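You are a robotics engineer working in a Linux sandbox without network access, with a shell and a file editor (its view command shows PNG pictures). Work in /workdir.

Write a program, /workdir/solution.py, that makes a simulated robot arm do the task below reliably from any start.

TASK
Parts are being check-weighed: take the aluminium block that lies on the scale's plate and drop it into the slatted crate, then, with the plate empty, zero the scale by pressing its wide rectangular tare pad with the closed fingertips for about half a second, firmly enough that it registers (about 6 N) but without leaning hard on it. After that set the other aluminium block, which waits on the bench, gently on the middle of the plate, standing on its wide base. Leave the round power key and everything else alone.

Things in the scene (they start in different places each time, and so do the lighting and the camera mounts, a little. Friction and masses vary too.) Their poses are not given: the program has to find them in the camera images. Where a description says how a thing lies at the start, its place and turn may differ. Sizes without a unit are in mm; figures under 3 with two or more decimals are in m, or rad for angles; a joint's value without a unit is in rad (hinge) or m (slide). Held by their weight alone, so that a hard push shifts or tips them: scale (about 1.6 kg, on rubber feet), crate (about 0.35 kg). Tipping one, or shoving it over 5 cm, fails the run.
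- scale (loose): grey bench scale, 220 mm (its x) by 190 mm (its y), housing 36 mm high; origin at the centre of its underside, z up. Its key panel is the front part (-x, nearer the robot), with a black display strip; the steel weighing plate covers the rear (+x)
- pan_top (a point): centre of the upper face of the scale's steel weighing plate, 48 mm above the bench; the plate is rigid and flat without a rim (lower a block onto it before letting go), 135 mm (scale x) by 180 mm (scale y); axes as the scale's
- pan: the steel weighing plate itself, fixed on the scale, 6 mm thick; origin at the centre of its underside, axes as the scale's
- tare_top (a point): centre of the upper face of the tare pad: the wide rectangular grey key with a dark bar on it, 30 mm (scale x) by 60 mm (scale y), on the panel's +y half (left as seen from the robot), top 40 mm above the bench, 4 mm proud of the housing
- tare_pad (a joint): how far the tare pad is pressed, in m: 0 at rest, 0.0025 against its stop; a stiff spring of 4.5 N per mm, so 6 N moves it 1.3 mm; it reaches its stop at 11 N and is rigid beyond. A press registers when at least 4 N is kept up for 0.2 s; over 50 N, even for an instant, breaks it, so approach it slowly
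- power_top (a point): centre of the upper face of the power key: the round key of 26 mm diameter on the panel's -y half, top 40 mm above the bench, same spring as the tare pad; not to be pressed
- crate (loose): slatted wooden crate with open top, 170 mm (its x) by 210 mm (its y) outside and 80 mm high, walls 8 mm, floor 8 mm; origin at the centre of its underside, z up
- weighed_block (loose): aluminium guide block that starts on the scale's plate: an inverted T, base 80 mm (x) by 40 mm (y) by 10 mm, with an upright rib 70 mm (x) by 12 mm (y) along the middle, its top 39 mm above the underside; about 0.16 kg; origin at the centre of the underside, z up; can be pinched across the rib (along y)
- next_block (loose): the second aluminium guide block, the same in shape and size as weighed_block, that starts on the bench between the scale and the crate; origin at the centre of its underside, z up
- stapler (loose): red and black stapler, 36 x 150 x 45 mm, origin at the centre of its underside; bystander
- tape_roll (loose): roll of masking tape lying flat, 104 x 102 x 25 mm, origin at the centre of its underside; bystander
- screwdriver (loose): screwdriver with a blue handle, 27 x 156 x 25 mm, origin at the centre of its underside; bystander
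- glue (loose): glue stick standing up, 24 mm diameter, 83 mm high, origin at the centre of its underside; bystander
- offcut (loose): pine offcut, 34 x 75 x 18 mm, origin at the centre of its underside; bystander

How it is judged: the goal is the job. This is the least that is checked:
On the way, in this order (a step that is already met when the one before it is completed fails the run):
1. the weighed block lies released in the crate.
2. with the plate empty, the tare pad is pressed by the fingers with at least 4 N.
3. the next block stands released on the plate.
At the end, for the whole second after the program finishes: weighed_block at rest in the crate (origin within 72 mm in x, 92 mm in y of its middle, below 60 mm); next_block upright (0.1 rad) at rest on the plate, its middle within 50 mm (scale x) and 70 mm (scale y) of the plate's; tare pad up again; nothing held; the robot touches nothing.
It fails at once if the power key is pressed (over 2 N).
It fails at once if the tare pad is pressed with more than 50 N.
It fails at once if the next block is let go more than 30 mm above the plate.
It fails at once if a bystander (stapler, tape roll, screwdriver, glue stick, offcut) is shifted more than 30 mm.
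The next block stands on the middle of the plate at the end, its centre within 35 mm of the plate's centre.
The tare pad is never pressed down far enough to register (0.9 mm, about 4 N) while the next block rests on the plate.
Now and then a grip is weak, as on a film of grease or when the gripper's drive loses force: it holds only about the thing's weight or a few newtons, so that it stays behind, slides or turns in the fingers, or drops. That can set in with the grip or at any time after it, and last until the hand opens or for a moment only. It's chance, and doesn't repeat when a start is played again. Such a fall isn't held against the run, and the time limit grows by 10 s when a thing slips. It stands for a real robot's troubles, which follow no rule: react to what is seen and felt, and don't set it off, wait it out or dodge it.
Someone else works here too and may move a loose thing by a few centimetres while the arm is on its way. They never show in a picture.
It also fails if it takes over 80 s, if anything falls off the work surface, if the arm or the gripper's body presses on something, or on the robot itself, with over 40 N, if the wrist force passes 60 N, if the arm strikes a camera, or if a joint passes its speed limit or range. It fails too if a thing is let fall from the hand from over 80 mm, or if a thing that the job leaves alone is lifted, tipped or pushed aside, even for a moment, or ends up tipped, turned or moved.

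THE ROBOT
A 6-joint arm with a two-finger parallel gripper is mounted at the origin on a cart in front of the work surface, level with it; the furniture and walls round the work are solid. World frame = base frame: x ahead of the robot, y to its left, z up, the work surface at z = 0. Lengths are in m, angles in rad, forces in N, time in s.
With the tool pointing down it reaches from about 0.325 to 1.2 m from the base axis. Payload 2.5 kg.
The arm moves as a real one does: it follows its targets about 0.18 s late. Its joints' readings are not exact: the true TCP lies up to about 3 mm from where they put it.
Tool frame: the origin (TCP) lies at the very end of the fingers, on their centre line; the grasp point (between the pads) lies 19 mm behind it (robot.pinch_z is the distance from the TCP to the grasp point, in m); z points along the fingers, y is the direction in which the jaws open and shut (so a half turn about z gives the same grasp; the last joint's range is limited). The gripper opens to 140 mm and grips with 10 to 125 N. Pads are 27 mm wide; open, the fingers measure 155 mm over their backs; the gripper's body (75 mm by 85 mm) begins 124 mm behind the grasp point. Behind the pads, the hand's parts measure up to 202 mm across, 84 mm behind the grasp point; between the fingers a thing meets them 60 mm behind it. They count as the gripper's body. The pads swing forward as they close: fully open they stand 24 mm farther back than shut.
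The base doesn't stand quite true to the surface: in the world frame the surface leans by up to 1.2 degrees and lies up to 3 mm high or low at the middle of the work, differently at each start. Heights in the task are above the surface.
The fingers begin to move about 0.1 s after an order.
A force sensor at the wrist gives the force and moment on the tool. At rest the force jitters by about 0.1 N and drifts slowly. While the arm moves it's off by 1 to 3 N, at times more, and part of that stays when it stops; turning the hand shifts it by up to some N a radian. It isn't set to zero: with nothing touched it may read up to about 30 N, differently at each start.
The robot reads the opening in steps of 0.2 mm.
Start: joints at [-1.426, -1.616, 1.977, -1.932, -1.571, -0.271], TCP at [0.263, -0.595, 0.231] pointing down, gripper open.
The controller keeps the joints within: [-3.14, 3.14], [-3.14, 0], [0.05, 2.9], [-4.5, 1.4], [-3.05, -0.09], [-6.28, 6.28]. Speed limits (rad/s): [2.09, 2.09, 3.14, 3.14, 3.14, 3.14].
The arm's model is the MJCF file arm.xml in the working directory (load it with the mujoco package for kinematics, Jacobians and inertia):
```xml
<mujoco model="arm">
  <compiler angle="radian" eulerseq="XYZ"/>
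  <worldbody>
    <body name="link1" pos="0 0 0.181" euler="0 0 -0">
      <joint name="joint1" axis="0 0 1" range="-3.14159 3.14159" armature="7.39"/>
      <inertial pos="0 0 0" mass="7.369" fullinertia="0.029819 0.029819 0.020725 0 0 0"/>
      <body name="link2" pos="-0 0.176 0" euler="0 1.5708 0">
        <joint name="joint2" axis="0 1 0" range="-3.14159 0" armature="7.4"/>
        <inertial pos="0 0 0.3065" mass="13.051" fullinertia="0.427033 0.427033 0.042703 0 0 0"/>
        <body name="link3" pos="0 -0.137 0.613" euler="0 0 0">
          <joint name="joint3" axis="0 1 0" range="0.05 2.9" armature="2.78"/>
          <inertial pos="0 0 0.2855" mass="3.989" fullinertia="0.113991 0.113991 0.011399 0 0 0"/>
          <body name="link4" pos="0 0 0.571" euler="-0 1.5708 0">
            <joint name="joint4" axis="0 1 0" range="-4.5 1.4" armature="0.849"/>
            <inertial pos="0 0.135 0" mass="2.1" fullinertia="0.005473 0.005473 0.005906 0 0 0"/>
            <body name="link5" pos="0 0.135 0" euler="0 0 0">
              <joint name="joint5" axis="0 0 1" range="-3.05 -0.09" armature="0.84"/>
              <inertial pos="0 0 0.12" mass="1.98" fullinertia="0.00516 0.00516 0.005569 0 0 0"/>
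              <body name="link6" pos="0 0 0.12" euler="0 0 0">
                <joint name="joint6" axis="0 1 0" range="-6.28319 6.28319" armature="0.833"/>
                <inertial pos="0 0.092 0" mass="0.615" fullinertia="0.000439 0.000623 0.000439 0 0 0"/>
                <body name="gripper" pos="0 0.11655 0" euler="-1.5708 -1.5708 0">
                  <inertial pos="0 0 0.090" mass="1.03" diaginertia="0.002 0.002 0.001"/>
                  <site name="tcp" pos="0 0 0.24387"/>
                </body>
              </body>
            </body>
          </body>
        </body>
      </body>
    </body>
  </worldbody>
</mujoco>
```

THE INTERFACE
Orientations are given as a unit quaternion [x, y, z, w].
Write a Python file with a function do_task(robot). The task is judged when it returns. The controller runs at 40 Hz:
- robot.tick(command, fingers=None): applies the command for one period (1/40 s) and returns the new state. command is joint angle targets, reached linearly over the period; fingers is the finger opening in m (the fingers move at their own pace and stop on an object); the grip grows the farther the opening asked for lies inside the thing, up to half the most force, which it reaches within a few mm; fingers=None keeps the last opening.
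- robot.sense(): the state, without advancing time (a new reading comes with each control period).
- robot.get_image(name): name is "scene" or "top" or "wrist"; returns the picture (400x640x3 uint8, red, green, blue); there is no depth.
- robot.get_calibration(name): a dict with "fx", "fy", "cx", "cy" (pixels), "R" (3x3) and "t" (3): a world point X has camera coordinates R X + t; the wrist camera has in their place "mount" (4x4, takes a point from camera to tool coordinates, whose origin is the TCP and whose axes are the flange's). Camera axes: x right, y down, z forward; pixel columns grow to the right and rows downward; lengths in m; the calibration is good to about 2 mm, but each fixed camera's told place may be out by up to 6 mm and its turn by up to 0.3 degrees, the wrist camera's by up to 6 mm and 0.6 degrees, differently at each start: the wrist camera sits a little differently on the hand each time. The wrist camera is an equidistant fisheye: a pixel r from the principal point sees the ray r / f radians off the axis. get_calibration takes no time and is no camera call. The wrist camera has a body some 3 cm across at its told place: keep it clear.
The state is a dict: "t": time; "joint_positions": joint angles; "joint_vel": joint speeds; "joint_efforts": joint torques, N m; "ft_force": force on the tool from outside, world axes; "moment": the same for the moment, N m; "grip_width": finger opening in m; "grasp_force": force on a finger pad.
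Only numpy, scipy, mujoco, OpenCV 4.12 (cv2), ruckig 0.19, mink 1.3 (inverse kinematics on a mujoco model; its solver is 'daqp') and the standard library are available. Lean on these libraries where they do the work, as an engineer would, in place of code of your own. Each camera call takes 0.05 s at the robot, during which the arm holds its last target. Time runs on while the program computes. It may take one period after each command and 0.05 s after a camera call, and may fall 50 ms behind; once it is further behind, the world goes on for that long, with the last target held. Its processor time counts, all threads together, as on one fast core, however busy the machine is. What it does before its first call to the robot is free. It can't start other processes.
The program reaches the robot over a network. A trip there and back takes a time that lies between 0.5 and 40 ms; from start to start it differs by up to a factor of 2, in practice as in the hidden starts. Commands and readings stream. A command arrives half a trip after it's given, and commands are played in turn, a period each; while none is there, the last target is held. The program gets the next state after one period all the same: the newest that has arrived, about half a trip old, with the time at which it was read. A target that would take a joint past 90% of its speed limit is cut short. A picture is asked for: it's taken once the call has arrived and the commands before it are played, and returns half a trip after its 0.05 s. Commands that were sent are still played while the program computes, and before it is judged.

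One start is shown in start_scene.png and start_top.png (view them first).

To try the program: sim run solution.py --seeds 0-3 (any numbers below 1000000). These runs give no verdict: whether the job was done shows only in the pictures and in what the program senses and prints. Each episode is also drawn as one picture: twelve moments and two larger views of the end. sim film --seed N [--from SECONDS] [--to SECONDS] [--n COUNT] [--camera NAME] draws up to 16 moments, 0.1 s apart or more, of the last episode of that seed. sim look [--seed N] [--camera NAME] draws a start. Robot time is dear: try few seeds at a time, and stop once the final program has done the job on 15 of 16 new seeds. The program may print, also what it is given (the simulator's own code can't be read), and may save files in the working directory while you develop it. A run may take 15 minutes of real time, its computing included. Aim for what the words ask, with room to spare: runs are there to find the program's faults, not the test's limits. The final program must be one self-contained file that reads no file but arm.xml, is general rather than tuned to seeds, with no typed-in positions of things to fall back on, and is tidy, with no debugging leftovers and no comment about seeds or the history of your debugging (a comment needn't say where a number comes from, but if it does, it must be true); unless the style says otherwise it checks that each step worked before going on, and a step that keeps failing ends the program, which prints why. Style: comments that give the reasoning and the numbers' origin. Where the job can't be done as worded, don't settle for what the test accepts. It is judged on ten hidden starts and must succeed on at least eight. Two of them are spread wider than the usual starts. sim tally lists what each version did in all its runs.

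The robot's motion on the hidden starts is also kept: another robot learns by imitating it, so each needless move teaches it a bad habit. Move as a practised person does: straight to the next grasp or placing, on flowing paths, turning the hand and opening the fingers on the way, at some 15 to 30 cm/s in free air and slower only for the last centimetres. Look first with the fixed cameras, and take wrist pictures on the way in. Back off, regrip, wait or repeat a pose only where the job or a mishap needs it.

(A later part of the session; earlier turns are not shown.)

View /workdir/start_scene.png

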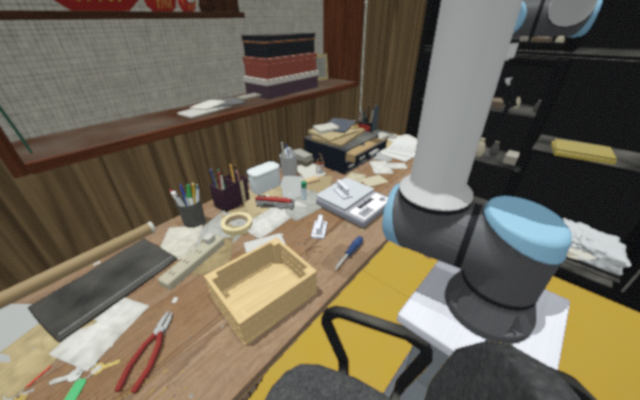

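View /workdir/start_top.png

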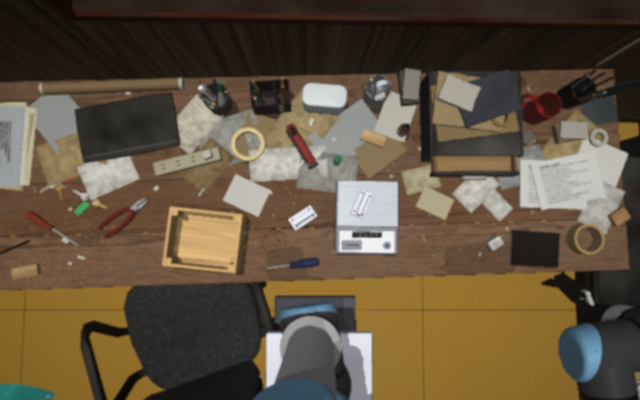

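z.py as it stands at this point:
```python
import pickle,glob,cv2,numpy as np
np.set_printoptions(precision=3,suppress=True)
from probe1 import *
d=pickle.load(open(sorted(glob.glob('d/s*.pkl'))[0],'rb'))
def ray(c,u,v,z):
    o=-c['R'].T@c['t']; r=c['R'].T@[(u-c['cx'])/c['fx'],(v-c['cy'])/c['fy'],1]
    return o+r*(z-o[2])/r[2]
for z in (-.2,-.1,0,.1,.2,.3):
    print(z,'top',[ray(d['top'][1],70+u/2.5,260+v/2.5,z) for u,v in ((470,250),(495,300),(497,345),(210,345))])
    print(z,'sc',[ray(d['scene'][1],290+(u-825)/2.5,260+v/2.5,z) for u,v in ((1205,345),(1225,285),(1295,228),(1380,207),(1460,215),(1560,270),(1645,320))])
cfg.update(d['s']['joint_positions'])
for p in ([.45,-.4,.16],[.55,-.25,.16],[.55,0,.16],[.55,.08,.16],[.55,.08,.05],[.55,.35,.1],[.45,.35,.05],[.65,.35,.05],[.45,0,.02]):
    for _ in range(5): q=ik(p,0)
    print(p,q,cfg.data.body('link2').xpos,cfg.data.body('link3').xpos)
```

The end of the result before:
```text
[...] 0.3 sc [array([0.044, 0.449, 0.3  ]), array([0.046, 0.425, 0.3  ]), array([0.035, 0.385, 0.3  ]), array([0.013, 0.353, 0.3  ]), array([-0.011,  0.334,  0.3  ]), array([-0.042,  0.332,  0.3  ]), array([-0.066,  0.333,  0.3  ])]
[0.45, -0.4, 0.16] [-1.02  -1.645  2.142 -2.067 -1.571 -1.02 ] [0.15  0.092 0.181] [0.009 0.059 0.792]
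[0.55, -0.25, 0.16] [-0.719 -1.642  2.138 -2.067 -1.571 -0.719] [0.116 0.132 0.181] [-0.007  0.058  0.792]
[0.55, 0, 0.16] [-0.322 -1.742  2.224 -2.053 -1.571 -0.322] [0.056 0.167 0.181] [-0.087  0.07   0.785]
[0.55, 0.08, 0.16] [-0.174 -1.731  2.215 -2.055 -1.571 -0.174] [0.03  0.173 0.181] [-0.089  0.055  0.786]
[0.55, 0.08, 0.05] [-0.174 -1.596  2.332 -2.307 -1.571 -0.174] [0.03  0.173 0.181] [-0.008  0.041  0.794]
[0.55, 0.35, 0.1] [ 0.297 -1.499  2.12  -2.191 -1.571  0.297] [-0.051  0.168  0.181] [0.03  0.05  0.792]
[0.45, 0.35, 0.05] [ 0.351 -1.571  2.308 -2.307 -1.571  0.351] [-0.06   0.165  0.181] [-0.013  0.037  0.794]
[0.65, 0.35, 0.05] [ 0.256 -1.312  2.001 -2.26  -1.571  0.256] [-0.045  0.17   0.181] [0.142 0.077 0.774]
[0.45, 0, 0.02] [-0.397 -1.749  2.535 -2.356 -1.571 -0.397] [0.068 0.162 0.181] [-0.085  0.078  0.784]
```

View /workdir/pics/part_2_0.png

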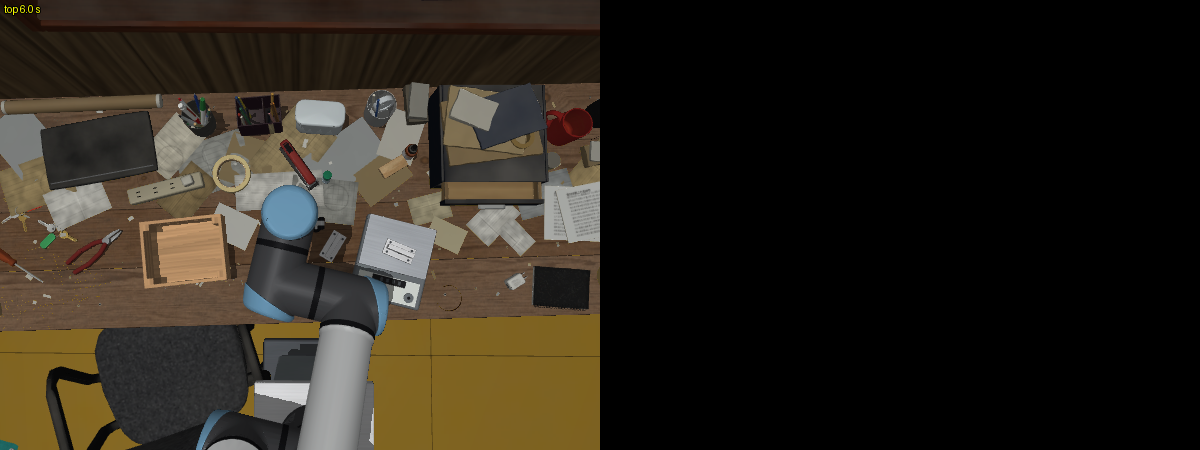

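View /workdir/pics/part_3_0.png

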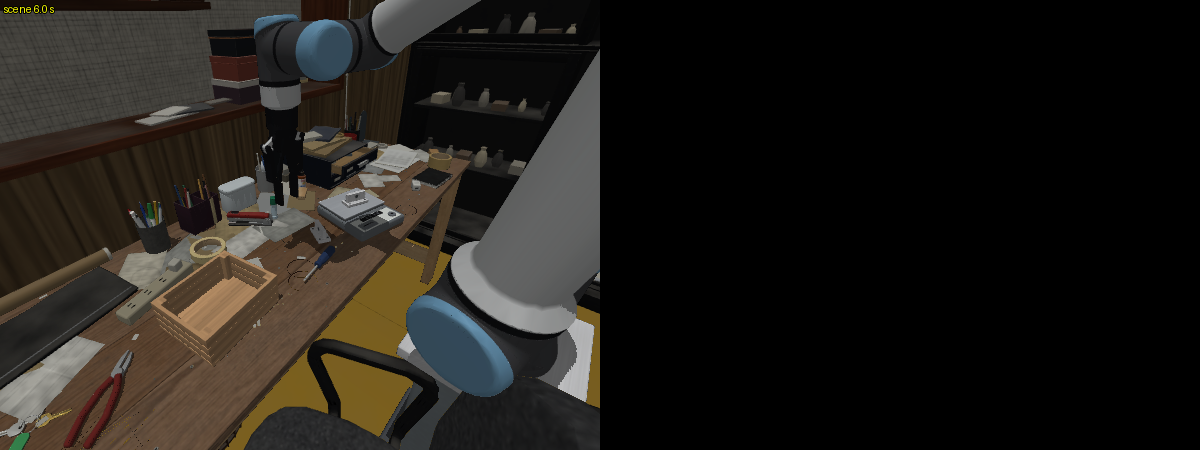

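```bash
cd /workdir; cat > probe2.py <<'E'
import numpy as np
from ruckig import Ruckig, InputParameter, OutputParameter, Result
np.set_printoptions(precision=3,suppress=True,linewidth=200)
def do_task(robot):
    s=robot.sense()
    otg=Ruckig(6,0.025); i=InputParameter(6); o=OutputParameter(6)
    i.current_position=s['joint_positions']; i.max_acceleration=[1.5]*6; i.max_jerk=[8]*6
    def go(q,v,pr):
        i.target_position=q; i.max_velocity=[v]*6; k=0
        while True:
            r=otg.update(i,o); o.pass_to_input(i)
            s=robot.tick(np.array(o.new_position)); k+=1
            if pr and k%pr==0: print(round(s['t'],2),round(o.new_position[0],3),s['joint_positions'][:3],s['joint_efforts'][:3],flush=True)
            if r==Result.Finished: break
    go([-0.4,-1.35,1.9,-2.12,-1.571,-0.27],0.7,0)
    go([0.5,-1.35,1.9,-2.12,-1.571,-0.27],0.2,4)
E
sim run probe2.py --seeds 0
```

```text
seed 0: stopped at 3.33 s: the arm or the gripper's body pressed on something with over 40 N (arm upper on office_chair_c0) (3.33 s)
  peaks (forces smoothed over 0.04 s; joint_speed as a share of its limit): {'wrist_N': 2.11, 'joint_speed': 0.33}
  printed:
    2.22 -0.399 [-0.408 -1.355  1.902] [ -5.954 -65.126 -41.347]
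    2.32 -0.39 [-0.403 -1.352  1.901] [ -0.076 -63.971 -41.056]
    2.42 -0.372 [-0.397 -1.351  1.9  ] [  4.456 -63.623 -40.869]
    2.52 -0.352 [-0.385 -1.35   1.9  ] [  3.665 -63.158 -40.899]
    2.62 -0.332 [-0.369 -1.35   1.9  ] [  1.444 -62.762 -40.984]
    2.72 -0.312 [-0.351 -1.35   1.9  ] [  0.21  -62.576 -41.033]
    2.82 -0.292 [-0.332 -1.35   1.9  ] [ -0.319 -62.511 -41.039]
    2.92 -0.272 [-0.312 -1.35   1.9  ] [ -0.528 -62.5   -41.038]
    3.02 -0.252 [-0.292 -1.35   1.9  ] [ -0.612 -62.487 -41.043]
    3.12 -0.232 [-0.272 -1.35   1.9  ] [ -0.637 -62.501 -41.029]
    3.22 -0.212 [-0.252 -1.35   1.9  ] [ -0.648 -62.52  -41.042]
    3.32 -0.192 [-0.232 -1.35   1.9  ] [ -0.654 -62.527 -41.024]
seed 0 drawn, picture: /workdir/pics/film_6_0.png
1 run
```

```bash
cd /workdir; cat > probe2.py <<'E'
import pickle, time, numpy as np, os, mujoco, mink
from scipy.spatial.transform import Rotation as Rot
from ruckig import Ruckig, InputParameter, OutputParameter, Result
np.set_printoptions(precision=4,suppress=True,linewidth=200)
model=mujoco.MjModel.from_xml_path('arm.xml'); cfg=mink.Configuration(model)
task=mink.FrameTask('tcp','site',1.0,1.0)
def hand(y,t): return Rot.from_euler('ZY',[y,-t]).as_matrix()@np.diag([1,-1,-1.])
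def ik(w,y,t):
    R=hand(y,t); p=np.array(w)+0.3604*R[:,2]
    task.set_target(mink.SE3.from_rotation_and_translation(mink.SO3.from_matrix(R),p))
    for _ in range(60): cfg.integrate_inplace(mink.solve_ik(cfg,[task],1.0,'daqp',1e-9),0.3)
    return cfg.q.copy()
cfg.update(np.array([-1.426,-1.616,1.977,-1.932,-1.571,-0.271]))
Q=[ik([.5,-.25,.52],0.2,0),ik([.55,-.05,.52],1.3,0.15),ik([.58,-.015,.43],1.3,0.75)]
def do_task(robot):
    s=robot.sense(); out={'log':[],'pics':[]}
    for n in ('top','scene','wrist'): out[n]=(robot.get_image(n),robot.get_calibration(n))
    otg=Ruckig(6,0.025); i=InputParameter(6); o=OutputParameter(6)
    i.current_position=s['joint_positions']; i.max_acceleration=[1.5,1.5,1.5,3,3,3]; i.max_jerk=[10,10,10,20,20,20]
    def pic():
        a=robot.sense(); im=robot.get_image('wrist'); b=robot.sense()
        out['pics'].append((im,a,b,len(out['log'])))
    def go(q,v,f,every,settle,pr=0):
        i.target_position=q; i.max_velocity=v; k=0
        while True:
            r=otg.update(i,o); o.pass_to_input(i); q=np.array(o.new_position)
            s=robot.tick(q,f); k+=1; out['log'].append((q,f,s))
            if pr and k%pr==0: print(round(s['t'],2),s['joint_positions'][0].round(4),s['joint_efforts'][0].round(2),flush=True)
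            if every and k%every==0: pic()
            if r==Result.Finished: break
        for _ in range(settle): out['log'].append((q,f,robot.tick(q,f)))
        if settle: pic()
    V=[.6,.6,.6,1.3,1.3,1.3]
    print(s['joint_efforts'],Q[-1])
    go(Q[0],V,0.05,0,8); go(Q[1],V,0.0,20,8); go(Q[2],V,0.1,20,12)
    pickle.dump(out,open(f'/workdir/d/f{time.time():.3f}.pkl','wb'))
    q=Q[2].copy(); q[0]=0.4
    go(q,[.1]*6,None,0,0,1)
if __name__=='__main__': print(*Q,sep='\n')
E
python3 probe2.py
cat > calib_looks.py <<'E'
import pickle,glob,cv2,numpy as np
ref=pickle.load(open('d/s1799220825.434.pkl','rb'))['top']
c=ref[1]; K=np.array([[c['fx'],0,c['cx']],[0,c['fy'],c['cy']],[0,0,1]])
sift=cv2.SIFT_create(contrastThreshold=0.01)
m=np.zeros((400,640),np.uint8); m[85:280]=255
def feat(im): 
    g=cv2.resize(cv2.cvtColor(im,cv2.COLOR_RGB2GRAY),None,fx=2,fy=2,interpolation=cv2.INTER_CUBIC)
    k,d=sift.detectAndCompute(g,cv2.resize(m,None,fx=2,fy=2)); return (np.array([p.pt for p in k])+.5)/2-.5,d
k0,d0=feat(ref[0]); o=-c['R'].T@c['t']
r=np.c_[(k0-K[:2,2])/c['fx'],np.ones(len(k0))]@c['R']; X=o+r*(-o[2]/r[:,2:])
out=[]
for s in range(48):
    im=cv2.imread(f'looks/top_{s}.png')[...,::-1].copy(); k,d=feat(im)
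    ms=[a for a,b in cv2.BFMatcher().knnMatch(d0,d,k=2) if a.distance<.75*b.distance]
    P=X[[a.queryIdx for a in ms]]; p=k[[a.trainIdx for a in ms]]
    H,inl=cv2.findHomography(P[:,:2],p,cv2.RANSAC,1.5); inl=inl.ravel()>0
    ok,rv,tv=cv2.solvePnP(P[inl],p[inl],K,None,cv2.Rodrigues(c['R'])[0],c['t'].copy().reshape(3,1),True)
    cc=dict(c,R=cv2.Rodrigues(rv)[0],t=tv.ravel()); out.append((im,cc))
    if s<8: print(s,inl.sum(),-cc['R'].T@cc['t'])
pickle.dump(out,open('looks.pkl','wb'))
E
python3 calib_looks.py
```

```text
[-0.7802 -1.7241  2.2102 -2.057  -1.5708 -0.9802]
[-0.4112 -1.7393  2.2175 -2.0279 -1.4223 -1.7128]
[-0.3305 -1.59    2.2659 -2.1912 -0.8225 -1.6523]
0 1412 [0.47168014 0.02782935 1.37461741]
1 563 [0.47920768 0.01511773 1.37405254]
2 550 [0.45923892 0.01002766 1.39797968]
3 577 [0.47236611 0.00886123 1.39314091]
4 409 [0.4766714  0.01383149 1.37324578]
5 495 [0.44902124 0.01528657 1.40273382]
6 446 [ 0.45710737 -0.00409411  1.39651513]
7 477 [0.48382634 0.02843288 1.36886513]
```

```bash
cd /workdir; for s in 1 3 8 20; do sim run probe2.py --seeds $s > o.txt; head -5 o.txt; tail -5 o.txt; done; ls d
```

```text
seed 1: stopped at 6.47 s: the arm or the gripper's body pressed on something with over 40 N (arm upper on office_chair_c0) (6.47 s)
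  peaks (forces smoothed over 0.04 s; joint_speed as a share of its limit): {'wrist_N': 1.57, 'joint_speed': 0.33}
  printed:
    [  0.6453 -40.3526 -44.6345  -4.2543   0.0449   0.0059] [-0.3305 -1.59    2.2659 -2.1912 -0.8225 -1.6523]
    5.33 -0.3306 -0.39
    6.4 -0.2499 -0.31
    6.42 -0.2474 -0.32
    6.45 -0.2449 -0.33
seed 1 drawn, picture: /workdir/pics/film_7_1.png
1 run
seed 3: stopped at 7.19 s: the arm or the gripper's body pressed on something with over 40 N (arm upper on office_chair_c0) (7.19 s)
  peaks (forces smoothed over 0.04 s; joint_speed as a share of its limit): {'wrist_N': 1.58, 'joint_speed': 0.33}; upsets: ['crate was moved 25 mm at 1.0 s']
  printed:
    [ -0.9088 -40.2387 -44.6666  -4.252   -0.0458  -0.0008] [-0.3305 -1.59    2.2659 -2.1912 -0.8225 -1.6523]
    5.29 -0.3306 0.08
    7.12 -0.1749 0.38
    7.14 -0.1724 0.38
    7.17 -0.1699 1.39
seed 3 drawn, picture: /workdir/pics/film_8_3.png
1 run
seed 8: stopped at 6.63 s: the arm or the gripper's body pressed on something with over 40 N (arm upper on office_chair_c0) (6.63 s)
  peaks (forces smoothed over 0.04 s; joint_speed as a share of its limit): {'wrist_N': 1.58, 'joint_speed': 0.33}
  printed:
    [  0.3295 -40.5234 -44.6225  -4.2378   0.01    -0.0022] [-0.3305 -1.59    2.2659 -2.1912 -0.8225 -1.6523]
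    5.28 -0.3306 -0.17
    6.56 -0.2299 -0.06
    6.58 -0.2274 -0.05
    6.61 -0.2249 0.18
seed 8 drawn, picture: /workdir/pics/film_9_8.png
1 run
seed 20: stopped at 7.04 s: the arm or the gripper's body pressed on something with over 40 N (arm upper on office_chair_c0) (7.04 s)
  peaks (forces smoothed over 0.04 s; joint_speed as a share of its limit): {'wrist_N': 1.6, 'joint_speed': 0.33}; upsets: ['crate was moved 26 mm at 1.2 s']
  printed:
    [  0.0887 -41.5969 -44.3706  -4.2035  -0.0255  -0.017 ] [-0.3305 -1.59    2.2659 -2.1912 -0.8225 -1.6523]
    5.28 -0.3306 0.74
    6.96 -0.1899 0.91
    6.98 -0.1874 0.91
    7.01 -0.1849 0.92
seed 20 drawn, picture: /workdir/pics/film_10_20.png
1 run
f1799221717.990.pkl
f1799221755.978.pkl
f1799221811.648.pkl
f1799221851.481.pkl
s1799220825.366.pkl
s1799220825.434.pkl
```

```bash
cd /workdir; cat > z.py <<'E'
import pickle,glob,cv2,numpy as np
np.set_printoptions(precision=3,suppress=True,linewidth=200)
rows=[]
for f in sorted(glob.glob('d/f*.pkl')):
    d=pickle.load(open(f,'rb')); P=d['pics']
    print([(round(p[1]['t'],3),round(p[2]['t'],3),round(d['log'][min(p[3],len(d['log'])-1)][2]['t'],3)) for p in P])
    rows.append(np.hstack([P[i][0][...,::-1] for i in (0,-3,-1)]))
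cv2.imwrite('m.png',np.vstack(rows))
for k,(q,f,s) in enumerate(d['log'][:150]): print(k,round(s['t'],3),q[[0,5]],s['joint_positions'][[0,5]],s['joint_vel'][[0,5]],f,round(s['grip_width'],4),s['ft_force'],s['joint_efforts'][0].round(2),round(s['grasp_force'],1))
E
python3 z.py
```

View /workdir/m.png

```text
[(2.05, 2.125, 2.15), (2.625, 2.692, 2.717), (3.192, 3.267, 3.292), (3.642, 3.708, 3.733), (4.208, 4.283, 4.308), (4.783, 4.85, 4.875), (5.225, 5.3, 5.225)]
[(2.042, 2.108, 2.133), (2.608, 2.683, 2.708), (3.183, 3.25, 3.275), (3.625, 3.692, 3.717), (4.192, 4.258, 4.283), (4.758, 4.825, 4.85), (5.2, 5.267, 5.2)]
[(2.042, 2.108, 2.133), (2.608, 2.675, 2.7), (3.175, 3.242, 3.267), (3.617, 3.683, 3.708), (4.183, 4.25, 4.275), (4.75, 4.817, 4.842), (5.192, 5.258, 5.192)]
[(2.042, 2.108, 2.133), (2.608, 2.675, 2.7), (3.175, 3.242, 3.267), (3.617, 3.683, 3.708), (4.183, 4.25, 4.275), (4.75, 4.817, 4.842), (5.192, 5.258, 5.192)]
0 0.217 [-1.426 -0.271] [-1.426 -0.271] [-0. -0.] 0.05 0.1401 [ 9.072 -2.018  1.653] 0.09 0.0
1 0.242 [-1.426 -0.271] [-1.426 -0.271] [-0.001 -0.001] 0.05 0.1401 [ 9.095 -2.009  1.737] 0.11 0.0
2 0.267 [-1.425 -0.272] [-1.426 -0.271] [-0.001 -0.   ] 0.05 0.1401 [ 9.019 -1.97   1.679] 0.2 0.0
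3 0.292 [-1.424 -0.274] [-1.426 -0.271] [ 0.001 -0.004] 0.05 0.1401 [ 9.069 -2.013  1.745] 0.48 0.0
4 0.317 [-1.423 -0.278] [-1.426 -0.271] [ 0.003 -0.005] 0.05 0.1391 [ 9.039 -2.167  1.614] 1.07 0.0
5 0.342 [-1.42  -0.282] [-1.426 -0.271] [ 0.006 -0.017] 0.05 0.1341 [ 8.87  -2.205  1.496] 2.1 0.0
6 0.367 [-1.417 -0.289] [-1.425 -0.272] [ 0.014 -0.032] 0.05 0.1281 [ 8.621 -2.168  1.415] 3.14 0.0
7 0.392 [-1.413 -0.297] [-1.425 -0.273] [ 0.026 -0.054] 0.05 0.1217 [ 8.796 -2.295  1.585] 4.32 0.0
8 0.417 [-1.408 -0.307] [-1.424 -0.275] [ 0.04 -0.08] 0.05 0.1156 [ 8.531 -2.358  1.462] 5.52 0.0
9 0.442 [-1.402 -0.319] [-1.423 -0.277] [ 0.057 -0.115] 0.05 0.1094 [ 7.986 -2.489  1.499] 6.63 0.0
10 0.467 [-1.395 -0.331] [-1.421 -0.281] [ 0.077 -0.156] 0.05 0.103 [ 8.223 -2.593  1.64 ] 7.58 0.0
11 0.492 [-1.387 -0.344] [-1.419 -0.285] [ 0.101 -0.201] 0.05 0.0968 [ 7.797 -2.479  1.729] 8.39 0.0
12 0.517 [-1.378 -0.358] [-1.416 -0.291] [ 0.129 -0.246] 0.05 0.0906 [ 8.126 -2.696  1.82 ] 9.07 0.0
13 0.542 [-1.368 -0.372] [-1.413 -0.297] [ 0.156 -0.288] 0.05 0.0843 [ 7.44  -3.052  1.705] 9.61 0.0
14 0.567 [-1.357 -0.385] [-1.408 -0.305] [ 0.185 -0.328] 0.05 0.0781 [ 7.604 -3.137  1.621] 10.05 0.0
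15 0.592 [-1.345 -0.399] [-1.403 -0.314] [ 0.22  -0.366] 0.05 0.0719 [ 7.904 -3.697  1.487] 10.43 0.0
16 0.617 [-1.333 -0.413] [-1.397 -0.324] [ 0.251 -0.397] 0.05 0.0655 [ 7.154 -2.966  1.155] 10.69 0.0
17 0.642 [-1.319 -0.426] [-1.391 -0.334] [ 0.288 -0.425] 0.05 0.0593 [ 7.372 -3.307  2.285] 10.88 0.0
18 0.667 [-1.305 -0.44 ] [-1.383 -0.345] [ 0.322 -0.448] 0.05 0.0531 [ 6.704 -3.071  2.952] 11.0 0.0
19 0.692 [-1.291 -0.454] [-1.375 -0.356] [ 0.354 -0.467] 0.05 0.0505 [ 6.758 -3.328  2.853] 10.82 0.0
20 0.717 [-1.276 -0.468] [-1.365 -0.368] [ 0.387 -0.483] 0.05 0.0501 [ 7.706 -2.462  2.587] 10.42 0.0
21 0.742 [-1.261 -0.481] [-1.355 -0.381] [ 0.418 -0.495] 0.05 0.0501 [ 7.199 -2.806  0.909] 9.79 0.0
22 0.767 [-1.246 -0.495] [-1.345 -0.393] [ 0.447 -0.506] 0.05 0.0501 [ 7.492 -2.675  1.726] 8.93 0.0
23 0.792 [-1.231 -0.509] [-1.333 -0.406] [ 0.477 -0.514] 0.05 0.0501 [ 7.661 -2.961  1.286] 7.91 0.0
24 0.817 [-1.216 -0.522] [-1.321 -0.419] [ 0.498 -0.518] 0.05 0.0501 [ 7.739 -3.049  1.439] 6.82 0.0
25 0.842 [-1.201 -0.536] [-1.308 -0.432] [ 0.516 -0.523] 0.05 0.0501 [ 7.079 -2.824  1.9  ] 5.77 0.0
26 0.867 [-1.186 -0.55 ] [-1.295 -0.445] [ 0.533 -0.53 ] 0.05 0.0501 [ 6.747 -3.245  2.498] 4.83 0.0
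27 0.892 [-1.171 -0.564] [-1.282 -0.459] [ 0.545 -0.533] 0.05 0.0501 [ 7.807 -3.053  2.228] 4.02 0.0
28 0.917 [-1.156 -0.577] [-1.268 -0.472] [ 0.558 -0.537] 0.05 0.0501 [ 7.671 -3.111  1.107] 3.33 0.0
29 0.942 [-1.141 -0.591] [-1.254 -0.485] [ 0.565 -0.536] 0.05 0.0501 [ 7.5   -3.218  1.794] 2.76 0.0
30 0.967 [-1.126 -0.605] [-1.24  -0.499] [ 0.573 -0.538] 0.05 0.0501 [ 7.914 -2.619  2.705] 2.29 0.0
31 0.992 [-1.111 -0.618] [-1.225 -0.512] [ 0.578 -0.54 ] 0.05 0.0501 [ 8.848 -2.323  3.077] 1.92 0.0
32 1.017 [-1.096 -0.632] [-1.211 -0.526] [ 0.582 -0.539] 0.05 0.0501 [ 8.786 -1.664  2.703] 1.6 0.0
33 1.042 [-1.081 -0.646] [-1.196 -0.54 ] [ 0.585 -0.543] 0.05 0.0501 [10.023 -2.008  1.72 ] 1.37 0.0
34 1.067 [-1.066 -0.659] [-1.181 -0.553] [ 0.589 -0.543] 0.05 0.0501 [ 8.95  -2.419  2.359] 1.17 0.0
35 1.092 [-1.051 -0.673] [-1.167 -0.567] [ 0.59  -0.543] 0.05 0.0501 [ 9.693 -2.497  2.048] 1.03 0.0
36 1.117 [-1.036 -0.687] [-1.152 -0.581] [ 0.594 -0.543] 0.05 0.0501 [ 8.96  -2.597  2.364] 0.9 0.0
37 1.142 [-1.021 -0.701] [-1.137 -0.594] [ 0.594 -0.543] 0.05 0.0501 [ 9.005 -2.749  2.223] 0.82 0.0
38 1.167 [-1.006 -0.714] [-1.122 -0.608] [ 0.597 -0.545] 0.05 0.0501 [ 8.36  -2.266  2.011] 0.75 0.0
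39 1.192 [-0.991 -0.728] [-1.107 -0.622] [ 0.596 -0.543] 0.05 0.0501 [ 7.445 -1.188  2.507] 0.69 0.0
40 1.217 [-0.976 -0.742] [-1.092 -0.635] [ 0.596 -0.546] 0.05 0.0501 [ 6.552 -1.8    2.577] 0.66 0.0
41 1.242 [-0.961 -0.755] [-1.077 -0.649] [ 0.599 -0.545] 0.05 0.0501 [ 7.594 -2.19   1.787] 0.63 0.0
42 1.267 [-0.946 -0.769] [-1.062 -0.663] [ 0.599 -0.546] 0.05 0.0501 [ 6.561 -1.986  1.217] 0.62 0.0
43 1.292 [-0.931 -0.783] [-1.047 -0.676] [ 0.598 -0.546] 0.05 0.0501 [ 7.907 -3.03   1.565] 0.6 0.0
44 1.317 [-0.916 -0.797] [-1.032 -0.69 ] [ 0.597 -0.543] 0.05 0.0501 [ 7.099 -4.015  1.802] 0.58 0.0
45 1.342 [-0.902 -0.81 ] [-1.017 -0.704] [ 0.599 -0.545] 0.05 0.0501 [ 7.939 -3.674  1.473] 0.47 0.0
46 1.367 [-0.888 -0.824] [-1.002 -0.718] [ 0.598 -0.545] 0.05 0.0501 [ 9.078 -3.647  2.257] 0.19 0.0
47 1.392 [-0.874 -0.838] [-0.987 -0.731] [ 0.596 -0.547] 0.05 0.0501 [ 8.782 -3.133  2.618] -0.29 0.0
48 1.417 [-0.861 -0.851] [-0.973 -0.745] [ 0.592 -0.547] 0.05 0.0501 [ 9.268 -3.259  2.296] -0.96 0.0
49 1.442 [-0.85  -0.865] [-0.958 -0.759] [ 0.586 -0.546] 0.05 0.0501 [ 7.952 -3.353  1.869] -1.83 0.0
50 1.467 [-0.839 -0.879] [-0.943 -0.772] [ 0.575 -0.546] 0.05 0.0501 [ 8.606 -2.661  2.794] -2.84 0.0
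51 1.492 [-0.829 -0.892] [-0.929 -0.786] [ 0.561 -0.545] 0.05 0.0501 [ 8.393 -3.627  1.899] -3.92 0.0
52 1.517 [-0.82  -0.906] [-0.915 -0.8  ] [ 0.543 -0.545] 0.05 0.0501 [ 8.458 -3.127  1.422] -4.94 0.0
53 1.542 [-0.812 -0.919] [-0.902 -0.813] [ 0.523 -0.547] 0.05 0.0501 [ 8.256 -3.43   2.076] -5.88 0.0
54 1.567 [-0.805 -0.932] [-0.889 -0.827] [ 0.499 -0.545] 0.05 0.0501 [ 8.239 -2.804  1.57 ] -6.67 0.0
55 1.592 [-0.799 -0.943] [-0.877 -0.841] [ 0.473 -0.542] 0.05 0.0501 [ 8.213 -4.017  1.166] -7.34 0.0
56 1.617 [-0.794 -0.953] [-0.866 -0.854] [ 0.444 -0.536] 0.05 0.0501 [ 8.132 -3.783  1.847] -7.9 0.0
57 1.642 [-0.789 -0.962] [-0.855 -0.868] [ 0.413 -0.525] 0.05 0.0501 [ 8.728 -3.551  0.889] -8.38 0.0
58 1.667 [-0.786 -0.969] [-0.845 -0.881] [ 0.383 -0.509] 0.05 0.0501 [ 8.698 -2.849  0.649] -8.74 0.0
59 1.692 [-0.784 -0.973] [-0.836 -0.893] [ 0.35  -0.487] 0.05 0.0501 [ 8.254 -2.174  1.129] -9.07 0.0
60 1.717 [-0.782 -0.977] [-0.827 -0.905] [ 0.317 -0.456] 0.05 0.0501 [ 7.911 -2.307  1.519] -9.32 0.0
61 1.742 [-0.781 -0.979] [-0.82  -0.916] [ 0.282 -0.421] 0.05 0.0501 [ 7.902 -2.455  1.594] -9.48 0.0
62 1.767 [-0.78 -0.98] [-0.813 -0.926] [ 0.248 -0.378] 0.05 0.0501 [ 7.626 -1.708  1.132] -9.46 0.0
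63 1.792 [-0.78 -0.98] [-0.807 -0.935] [ 0.215 -0.333] 0.05 0.0501 [ 7.948 -1.484  1.313] -9.22 0.0
64 1.817 [-0.78 -0.98] [-0.803 -0.943] [ 0.182 -0.289] 0.05 0.0501 [ 7.666 -1.808  1.401] -8.71 0.0
65 1.842 [-0.78 -0.98] [-0.798 -0.95 ] [ 0.155 -0.244] 0.05 0.0501 [ 7.46  -2.001  1.238] -8.03 0.0
66 1.867 [-0.78 -0.98] [-0.795 -0.955] [ 0.128 -0.204] 0.05 0.0501 [ 7.555 -1.858  1.657] -7.08 0.0
67 1.892 [-0.78 -0.98] [-0.792 -0.96 ] [ 0.105 -0.172] 0.05 0.0501 [ 7.556 -2.355  1.344] -6.02 0.0
68 1.917 [-0.78 -0.98] [-0.79  -0.964] [ 0.084 -0.141] 0.05 0.0501 [ 8.166 -2.487  1.735] -5.0 0.0
69 1.942 [-0.78 -0.98] [-0.788 -0.967] [ 0.069 -0.114] 0.05 0.0501 [ 7.808 -2.686  1.375] -4.04 0.0
70 1.967 [-0.78 -0.98] [-0.786 -0.97 ] [ 0.055 -0.094] 0.05 0.0501 [ 7.55  -3.037  1.601] -3.2 0.0
71 1.992 [-0.78 -0.98] [-0.785 -0.972] [ 0.043 -0.074] 0.05 0.0501 [ 7.641 -3.404  1.768] -2.51 0.0
72 2.017 [-0.78 -0.98] [-0.784 -0.973] [ 0.036 -0.062] 0.05 0.0501 [ 7.479 -3.247  1.941] -1.91 0.0
73 2.042 [-0.78 -0.98] [-0.783 -0.975] [ 0.026 -0.048] 0.05 0.0501 [ 7.65  -3.077  1.977] -1.42 0.0
74 2.133 [-0.78 -0.98] [-0.781 -0.978] [ 0.012 -0.022] 0.0 0.0501 [ 7.463 -3.601  1.844] -0.27 0.0
75 2.158 [-0.78  -0.981] [-0.781 -0.978] [ 0.009 -0.015] 0.0 0.0501 [ 7.444 -3.665  2.004] -0.09 0.0
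76 2.183 [-0.779 -0.982] [-0.781 -0.979] [ 0.008 -0.015] 0.0 0.0501 [ 7.439 -3.807  1.935] 0.19 0.0
77 2.208 [-0.779 -0.983] [-0.781 -0.979] [ 0.006 -0.015] 0.0 0.0501 [ 7.332 -3.763  1.972] 0.63 0.0
78 2.233 [-0.777 -0.987] [-0.781 -0.979] [ 0.006 -0.015] 0.0 0.049 [ 7.337 -3.848  1.919] 1.23 0.0
79 2.258 [-0.775 -0.991] [-0.78 -0.98] [ 0.013 -0.023] 0.0 0.0441 [ 7.437 -4.119  1.99 ] 2.02 0.0
80 2.283 [-0.771 -0.998] [-0.78  -0.981] [ 0.018 -0.035] 0.0 0.0381 [ 7.339 -4.43   1.955] 2.96 0.0
81 2.308 [-0.767 -1.006] [-0.779 -0.982] [ 0.026 -0.058] 0.0 0.0317 [ 7.373 -4.657  1.85 ] 4.0 0.0
82 2.333 [-0.762 -1.017] [-0.779 -0.984] [ 0.042 -0.084] 0.0 0.0255 [ 7.059 -4.629  1.765] 5.09 0.0
83 2.358 [-0.756 -1.029] [-0.777 -0.986] [ 0.057 -0.119] 0.0 0.0194 [ 6.598 -4.727  2.199] 6.12 0.0
84 2.383 [-0.749 -1.043] [-0.776 -0.99 ] [ 0.079 -0.16 ] 0.0 0.013 [ 6.763 -4.285  2.426] 7.05 0.0
85 2.408 [-0.741 -1.059] [-0.773 -0.994] [ 0.103 -0.207] 0.0 0.0068 [ 6.833 -4.431  1.991] 7.85 0.0
86 2.433 [-0.732 -1.077] [-0.77 -1.  ] [ 0.126 -0.26 ] 0.0 0.0014 [ 6.745 -4.228  2.045] 8.54 0.0
87 2.458 [-0.722 -1.096] [-0.767 -1.007] [ 0.16  -0.316] 0.0 0.0002 [ 6.831 -4.541  2.168] 9.12 0.0
88 2.483 [-0.711 -1.118] [-0.763 -1.016] [ 0.187 -0.377] 0.0 0.0 [ 7.196 -4.791  2.063] 9.58 0.0
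89 2.508 [-0.7   -1.141] [-0.757 -1.026] [ 0.22  -0.439] 0.0 0.0 [ 6.741 -4.93   1.663] 9.98 0.0
90 2.533 [-0.687 -1.167] [-0.752 -1.038] [ 0.252 -0.503] 0.0 0.0 [ 6.64  -5.271  1.997] 10.3 0.0
91 2.558 [-0.674 -1.193] [-0.745 -1.051] [ 0.285 -0.568] 0.0 0.0 [ 6.775 -5.343  1.431] 10.54 0.0
92 2.583 [-0.659 -1.221] [-0.737 -1.067] [ 0.321 -0.639] 0.0 0.0 [ 6.665 -5.26   2.138] 10.66 0.0
93 2.608 [-0.645 -1.25 ] [-0.729 -1.084] [ 0.354 -0.706] 0.0 0.0 [ 7.292 -6.384  1.49 ] 10.55 0.0
94 2.7 [-0.63  -1.279] [-0.694 -1.154] [ 0.36 -0.7 ] 0.0 0.0 [ 8.745 -2.498  2.199] -10.74 0.0
95 2.725 [-0.615 -1.308] [-0.685 -1.17 ] [ 0.332 -0.641] 0.0 0.0 [ 7.94  -3.843  2.531] -3.22 0.0
96 2.75 [-0.6   -1.338] [-0.677 -1.187] [ 0.334 -0.653] 0.0 0.0 [ 7.898 -4.219  2.562] 4.46 0.0
97 2.775 [-0.585 -1.367] [-0.668 -1.204] [ 0.356 -0.7  ] 0.0 0.0 [ 7.478 -4.574  1.72 ] 8.2 0.0
98 2.8 [-0.57  -1.396] [-0.659 -1.222] [ 0.384 -0.76 ] 0.0 0.0 [ 7.625 -4.621  2.405] 9.62 0.0
99 2.825 [-0.555 -1.426] [-0.649 -1.242] [ 0.416 -0.82 ] 0.0 0.0 [ 7.982 -4.949  2.328] 9.71 0.0
100 2.85 [-0.541 -1.455] [-0.638 -1.263] [ 0.445 -0.877] 0.0 0.0 [ 7.731 -5.255  2.42 ] 9.06 0.0
101 2.875 [-0.526 -1.483] [-0.627 -1.286] [ 0.47  -0.924] 0.0 0.0 [ 8.225 -4.873  2.199] 8.01 0.0
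102 2.9 [-0.512 -1.511] [-0.615 -1.309] [ 0.493 -0.965] 0.0 0.0 [ 9.165 -4.995  2.717] 6.64 0.0
103 2.925 [-0.499 -1.537] [-0.602 -1.334] [ 0.509 -0.999] 0.0 0.0 [ 8.887 -4.663  2.388] 5.12 0.0
104 2.95 [-0.487 -1.561] [-0.589 -1.359] [ 0.519 -1.02 ] 0.0 0.0 [ 8.47  -4.182  2.755] 3.48 0.0
105 2.975 [-0.476 -1.584] [-0.576 -1.385] [ 0.523 -1.029] 0.0 0.0 [ 8.256 -5.037  3.107] 1.78 0.0
106 3.0 [-0.465 -1.605] [-0.563 -1.411] [ 0.526 -1.028] 0.0 0.0 [ 8.395 -4.888  2.167] 0.08 0.0
107 3.025 [-0.456 -1.624] [-0.55  -1.437] [ 0.519 -1.017] 0.0 0.0 [ 8.539 -5.649  1.923] -1.52 0.0
108 3.05 [-0.447 -1.641] [-0.537 -1.462] [ 0.507 -0.994] 0.0 0.0 [ 9.389 -5.529  3.   ] -2.96 0.0
109 3.075 [-0.44  -1.656] [-0.525 -1.487] [ 0.491 -0.962] 0.0 0.0 [ 8.99  -5.435  2.237] -4.21 0.0
110 3.1 [-0.433 -1.669] [-0.513 -1.51 ] [ 0.473 -0.924] 0.0 0.0 [ 9.339 -4.907  2.102] -5.26 0.0
111 3.125 [-0.427 -1.681] [-0.501 -1.533] [ 0.446 -0.881] 0.0 0.0 [ 8.534 -4.704  2.833] -6.14 0.0
112 3.15 [-0.423 -1.69 ] [-0.49  -1.554] [ 0.421 -0.829] 0.0 0.0 [ 9.356 -4.138  1.781] -6.85 0.0
113 3.175 [-0.419 -1.698] [-0.48  -1.575] [ 0.392 -0.773] 0.0 0.0 [ 8.271 -3.942  1.187] -7.46 0.0
114 3.267 [-0.416 -1.704] [-0.45  -1.634] [ 0.255 -0.505] 0.0 0.0 [ 9.202 -4.247  1.756] -11.42 0.0
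115 3.292 [-0.414 -1.708] [-0.444 -1.646] [ 0.219 -0.432] 0.0 0.0 [ 8.611 -4.636  1.759] -8.77 0.0
116 3.317 [-0.412 -1.71 ] [-0.439 -1.656] [ 0.189 -0.377] 0.0 0.0 [ 8.977 -5.175  1.824] -6.51 0.0
117 3.342 [-0.412 -1.712] [-0.435 -1.665] [ 0.166 -0.335] 0.0 0.0 [ 8.848 -4.372  1.429] -5.46 0.0
118 3.367 [-0.411 -1.713] [-0.431 -1.673] [ 0.147 -0.292] 0.0 0.0 [ 8.432 -4.537  1.936] -4.98 0.0
119 3.392 [-0.411 -1.713] [-0.427 -1.68 ] [ 0.126 -0.255] 0.0 0.0 [ 8.098 -4.958  1.835] -4.71 0.0
120 3.417 [-0.411 -1.713] [-0.424 -1.686] [ 0.109 -0.215] 0.0 0.0 [ 8.732 -5.905  1.504] -4.45 0.0
121 3.442 [-0.411 -1.713] [-0.422 -1.691] [ 0.091 -0.183] 0.0 0.0 [ 8.783 -5.091  1.742] -4.07 0.0
122 3.467 [-0.411 -1.713] [-0.42  -1.695] [ 0.075 -0.151] 0.0 0.0 [ 8.757 -5.495  1.484] -3.55 0.0
123 3.492 [-0.411 -1.713] [-0.418 -1.698] [ 0.064 -0.124] 0.0 0.0 [ 8.609 -5.266  1.578] -2.98 0.0
124 3.517 [-0.411 -1.713] [-0.417 -1.701] [ 0.049 -0.103] 0.0 0.0 [ 8.588 -5.557  1.423] -2.42 0.0
125 3.542 [-0.411 -1.713] [-0.416 -1.703] [ 0.041 -0.08 ] 0.0 0.0 [ 8.806 -5.253  1.32 ] -1.89 0.0
126 3.567 [-0.411 -1.713] [-0.415 -1.705] [ 0.033 -0.064] 0.0 0.0 [ 8.627 -5.79   1.628] -1.43 0.0
127 3.592 [-0.411 -1.713] [-0.414 -1.707] [ 0.027 -0.054] 0.0 0.0 [ 8.842 -5.764  1.622] -1.03 0.0
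128 3.617 [-0.411 -1.713] [-0.413 -1.708] [ 0.022 -0.041] 0.0 0.0 [ 8.61  -5.755  1.675] -0.7 0.0
129 3.708 [-0.411 -1.713] [-0.412 -1.711] [ 0.009 -0.018] 0.1 0.0 [ 8.797 -5.898  1.683] 0.08 0.0
130 3.733 [-0.411 -1.712] [-0.412 -1.711] [ 0.009 -0.016] 0.1 0.0 [ 9.003 -5.972  1.749] 0.23 0.0
131 3.758 [-0.41  -1.711] [-0.412 -1.711] [ 0.006 -0.013] 0.1 0.0 [ 8.857 -5.984  1.921] 0.44 0.0
132 3.783 [-0.41 -1.71] [-0.412 -1.712] [ 0.006 -0.007] 0.1 0.0 [ 8.83  -6.014  1.978] 0.77 0.0
133 3.808 [-0.408 -1.708] [-0.411 -1.712] [ 0.007 -0.003] 0.1 0.0008 [ 8.631 -6.261  1.908] 1.28 0.0
134 3.833 [-0.406 -1.707] [-0.411 -1.712] [0.011 0.006] 0.1 0.006 [ 8.36  -6.403  2.264] 1.91 0.0
135 3.858 [-0.404 -1.705] [-0.411 -1.711] [0.016 0.012] 0.1 0.0119 [ 8.036 -6.538  2.441] 2.45 0.0
136 3.883 [-0.402 -1.704] [-0.41  -1.711] [0.027 0.022] 0.1 0.0181 [ 8.117 -6.529  2.247] 2.8 0.0
137 3.908 [-0.399 -1.702] [-0.41 -1.71] [0.033 0.029] 0.1 0.0245 [ 8.173 -6.73   2.305] 2.89 0.0
138 3.933 [-0.397 -1.7  ] [-0.409 -1.709] [0.043 0.036] 0.1 0.0307 [ 8.539 -6.794  2.607] 2.77 0.0
139 3.958 [-0.395 -1.699] [-0.408 -1.709] [0.051 0.04 ] 0.1 0.0369 [ 8.495 -6.617  2.384] 2.55 0.0
140 3.983 [-0.392 -1.697] [-0.406 -1.707] [0.058 0.045] 0.1 0.0433 [ 8.675 -6.114  2.169] 2.3 0.0
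141 4.008 [-0.39  -1.696] [-0.405 -1.706] [0.065 0.048] 0.1 0.0494 [ 8.608 -5.888  2.061] 2.2 0.0
142 4.033 [-0.388 -1.694] [-0.403 -1.705] [0.069 0.05 ] 0.1 0.0556 [ 8.504 -5.767  1.694] 1.87 0.0
143 4.058 [-0.385 -1.692] [-0.401 -1.704] [0.074 0.052] 0.1 0.062 [ 9.168 -6.093  1.935] 1.74 0.0
144 4.083 [-0.383 -1.691] [-0.399 -1.702] [0.077 0.053] 0.1 0.0682 [ 8.734 -6.085  1.641] 1.65 0.0
145 4.108 [-0.38  -1.689] [-0.397 -1.701] [0.081 0.057] 0.1 0.0744 [ 8.268 -6.374  1.666] 1.56 0.0
146 4.133 [-0.378 -1.688] [-0.395 -1.699] [0.083 0.06 ] 0.1 0.0808 [ 8.649 -6.994  1.107] 1.49 0.0
147 4.158 [-0.376 -1.686] [-0.393 -1.698] [0.085 0.06 ] 0.1 0.0869 [ 8.144 -7.249  0.664] 1.42 0.0
148 4.183 [-0.373 -1.684] [-0.391 -1.696] [0.086 0.061] 0.1 0.0931 [ 8.507 -6.394  0.997] 1.36 0.0
149 4.275 [-0.371 -1.683] [-0.383 -1.691] [0.075 0.05 ] 0.1 0.0999 [ 9.185 -5.548  0.007] -1.61 0.0
```

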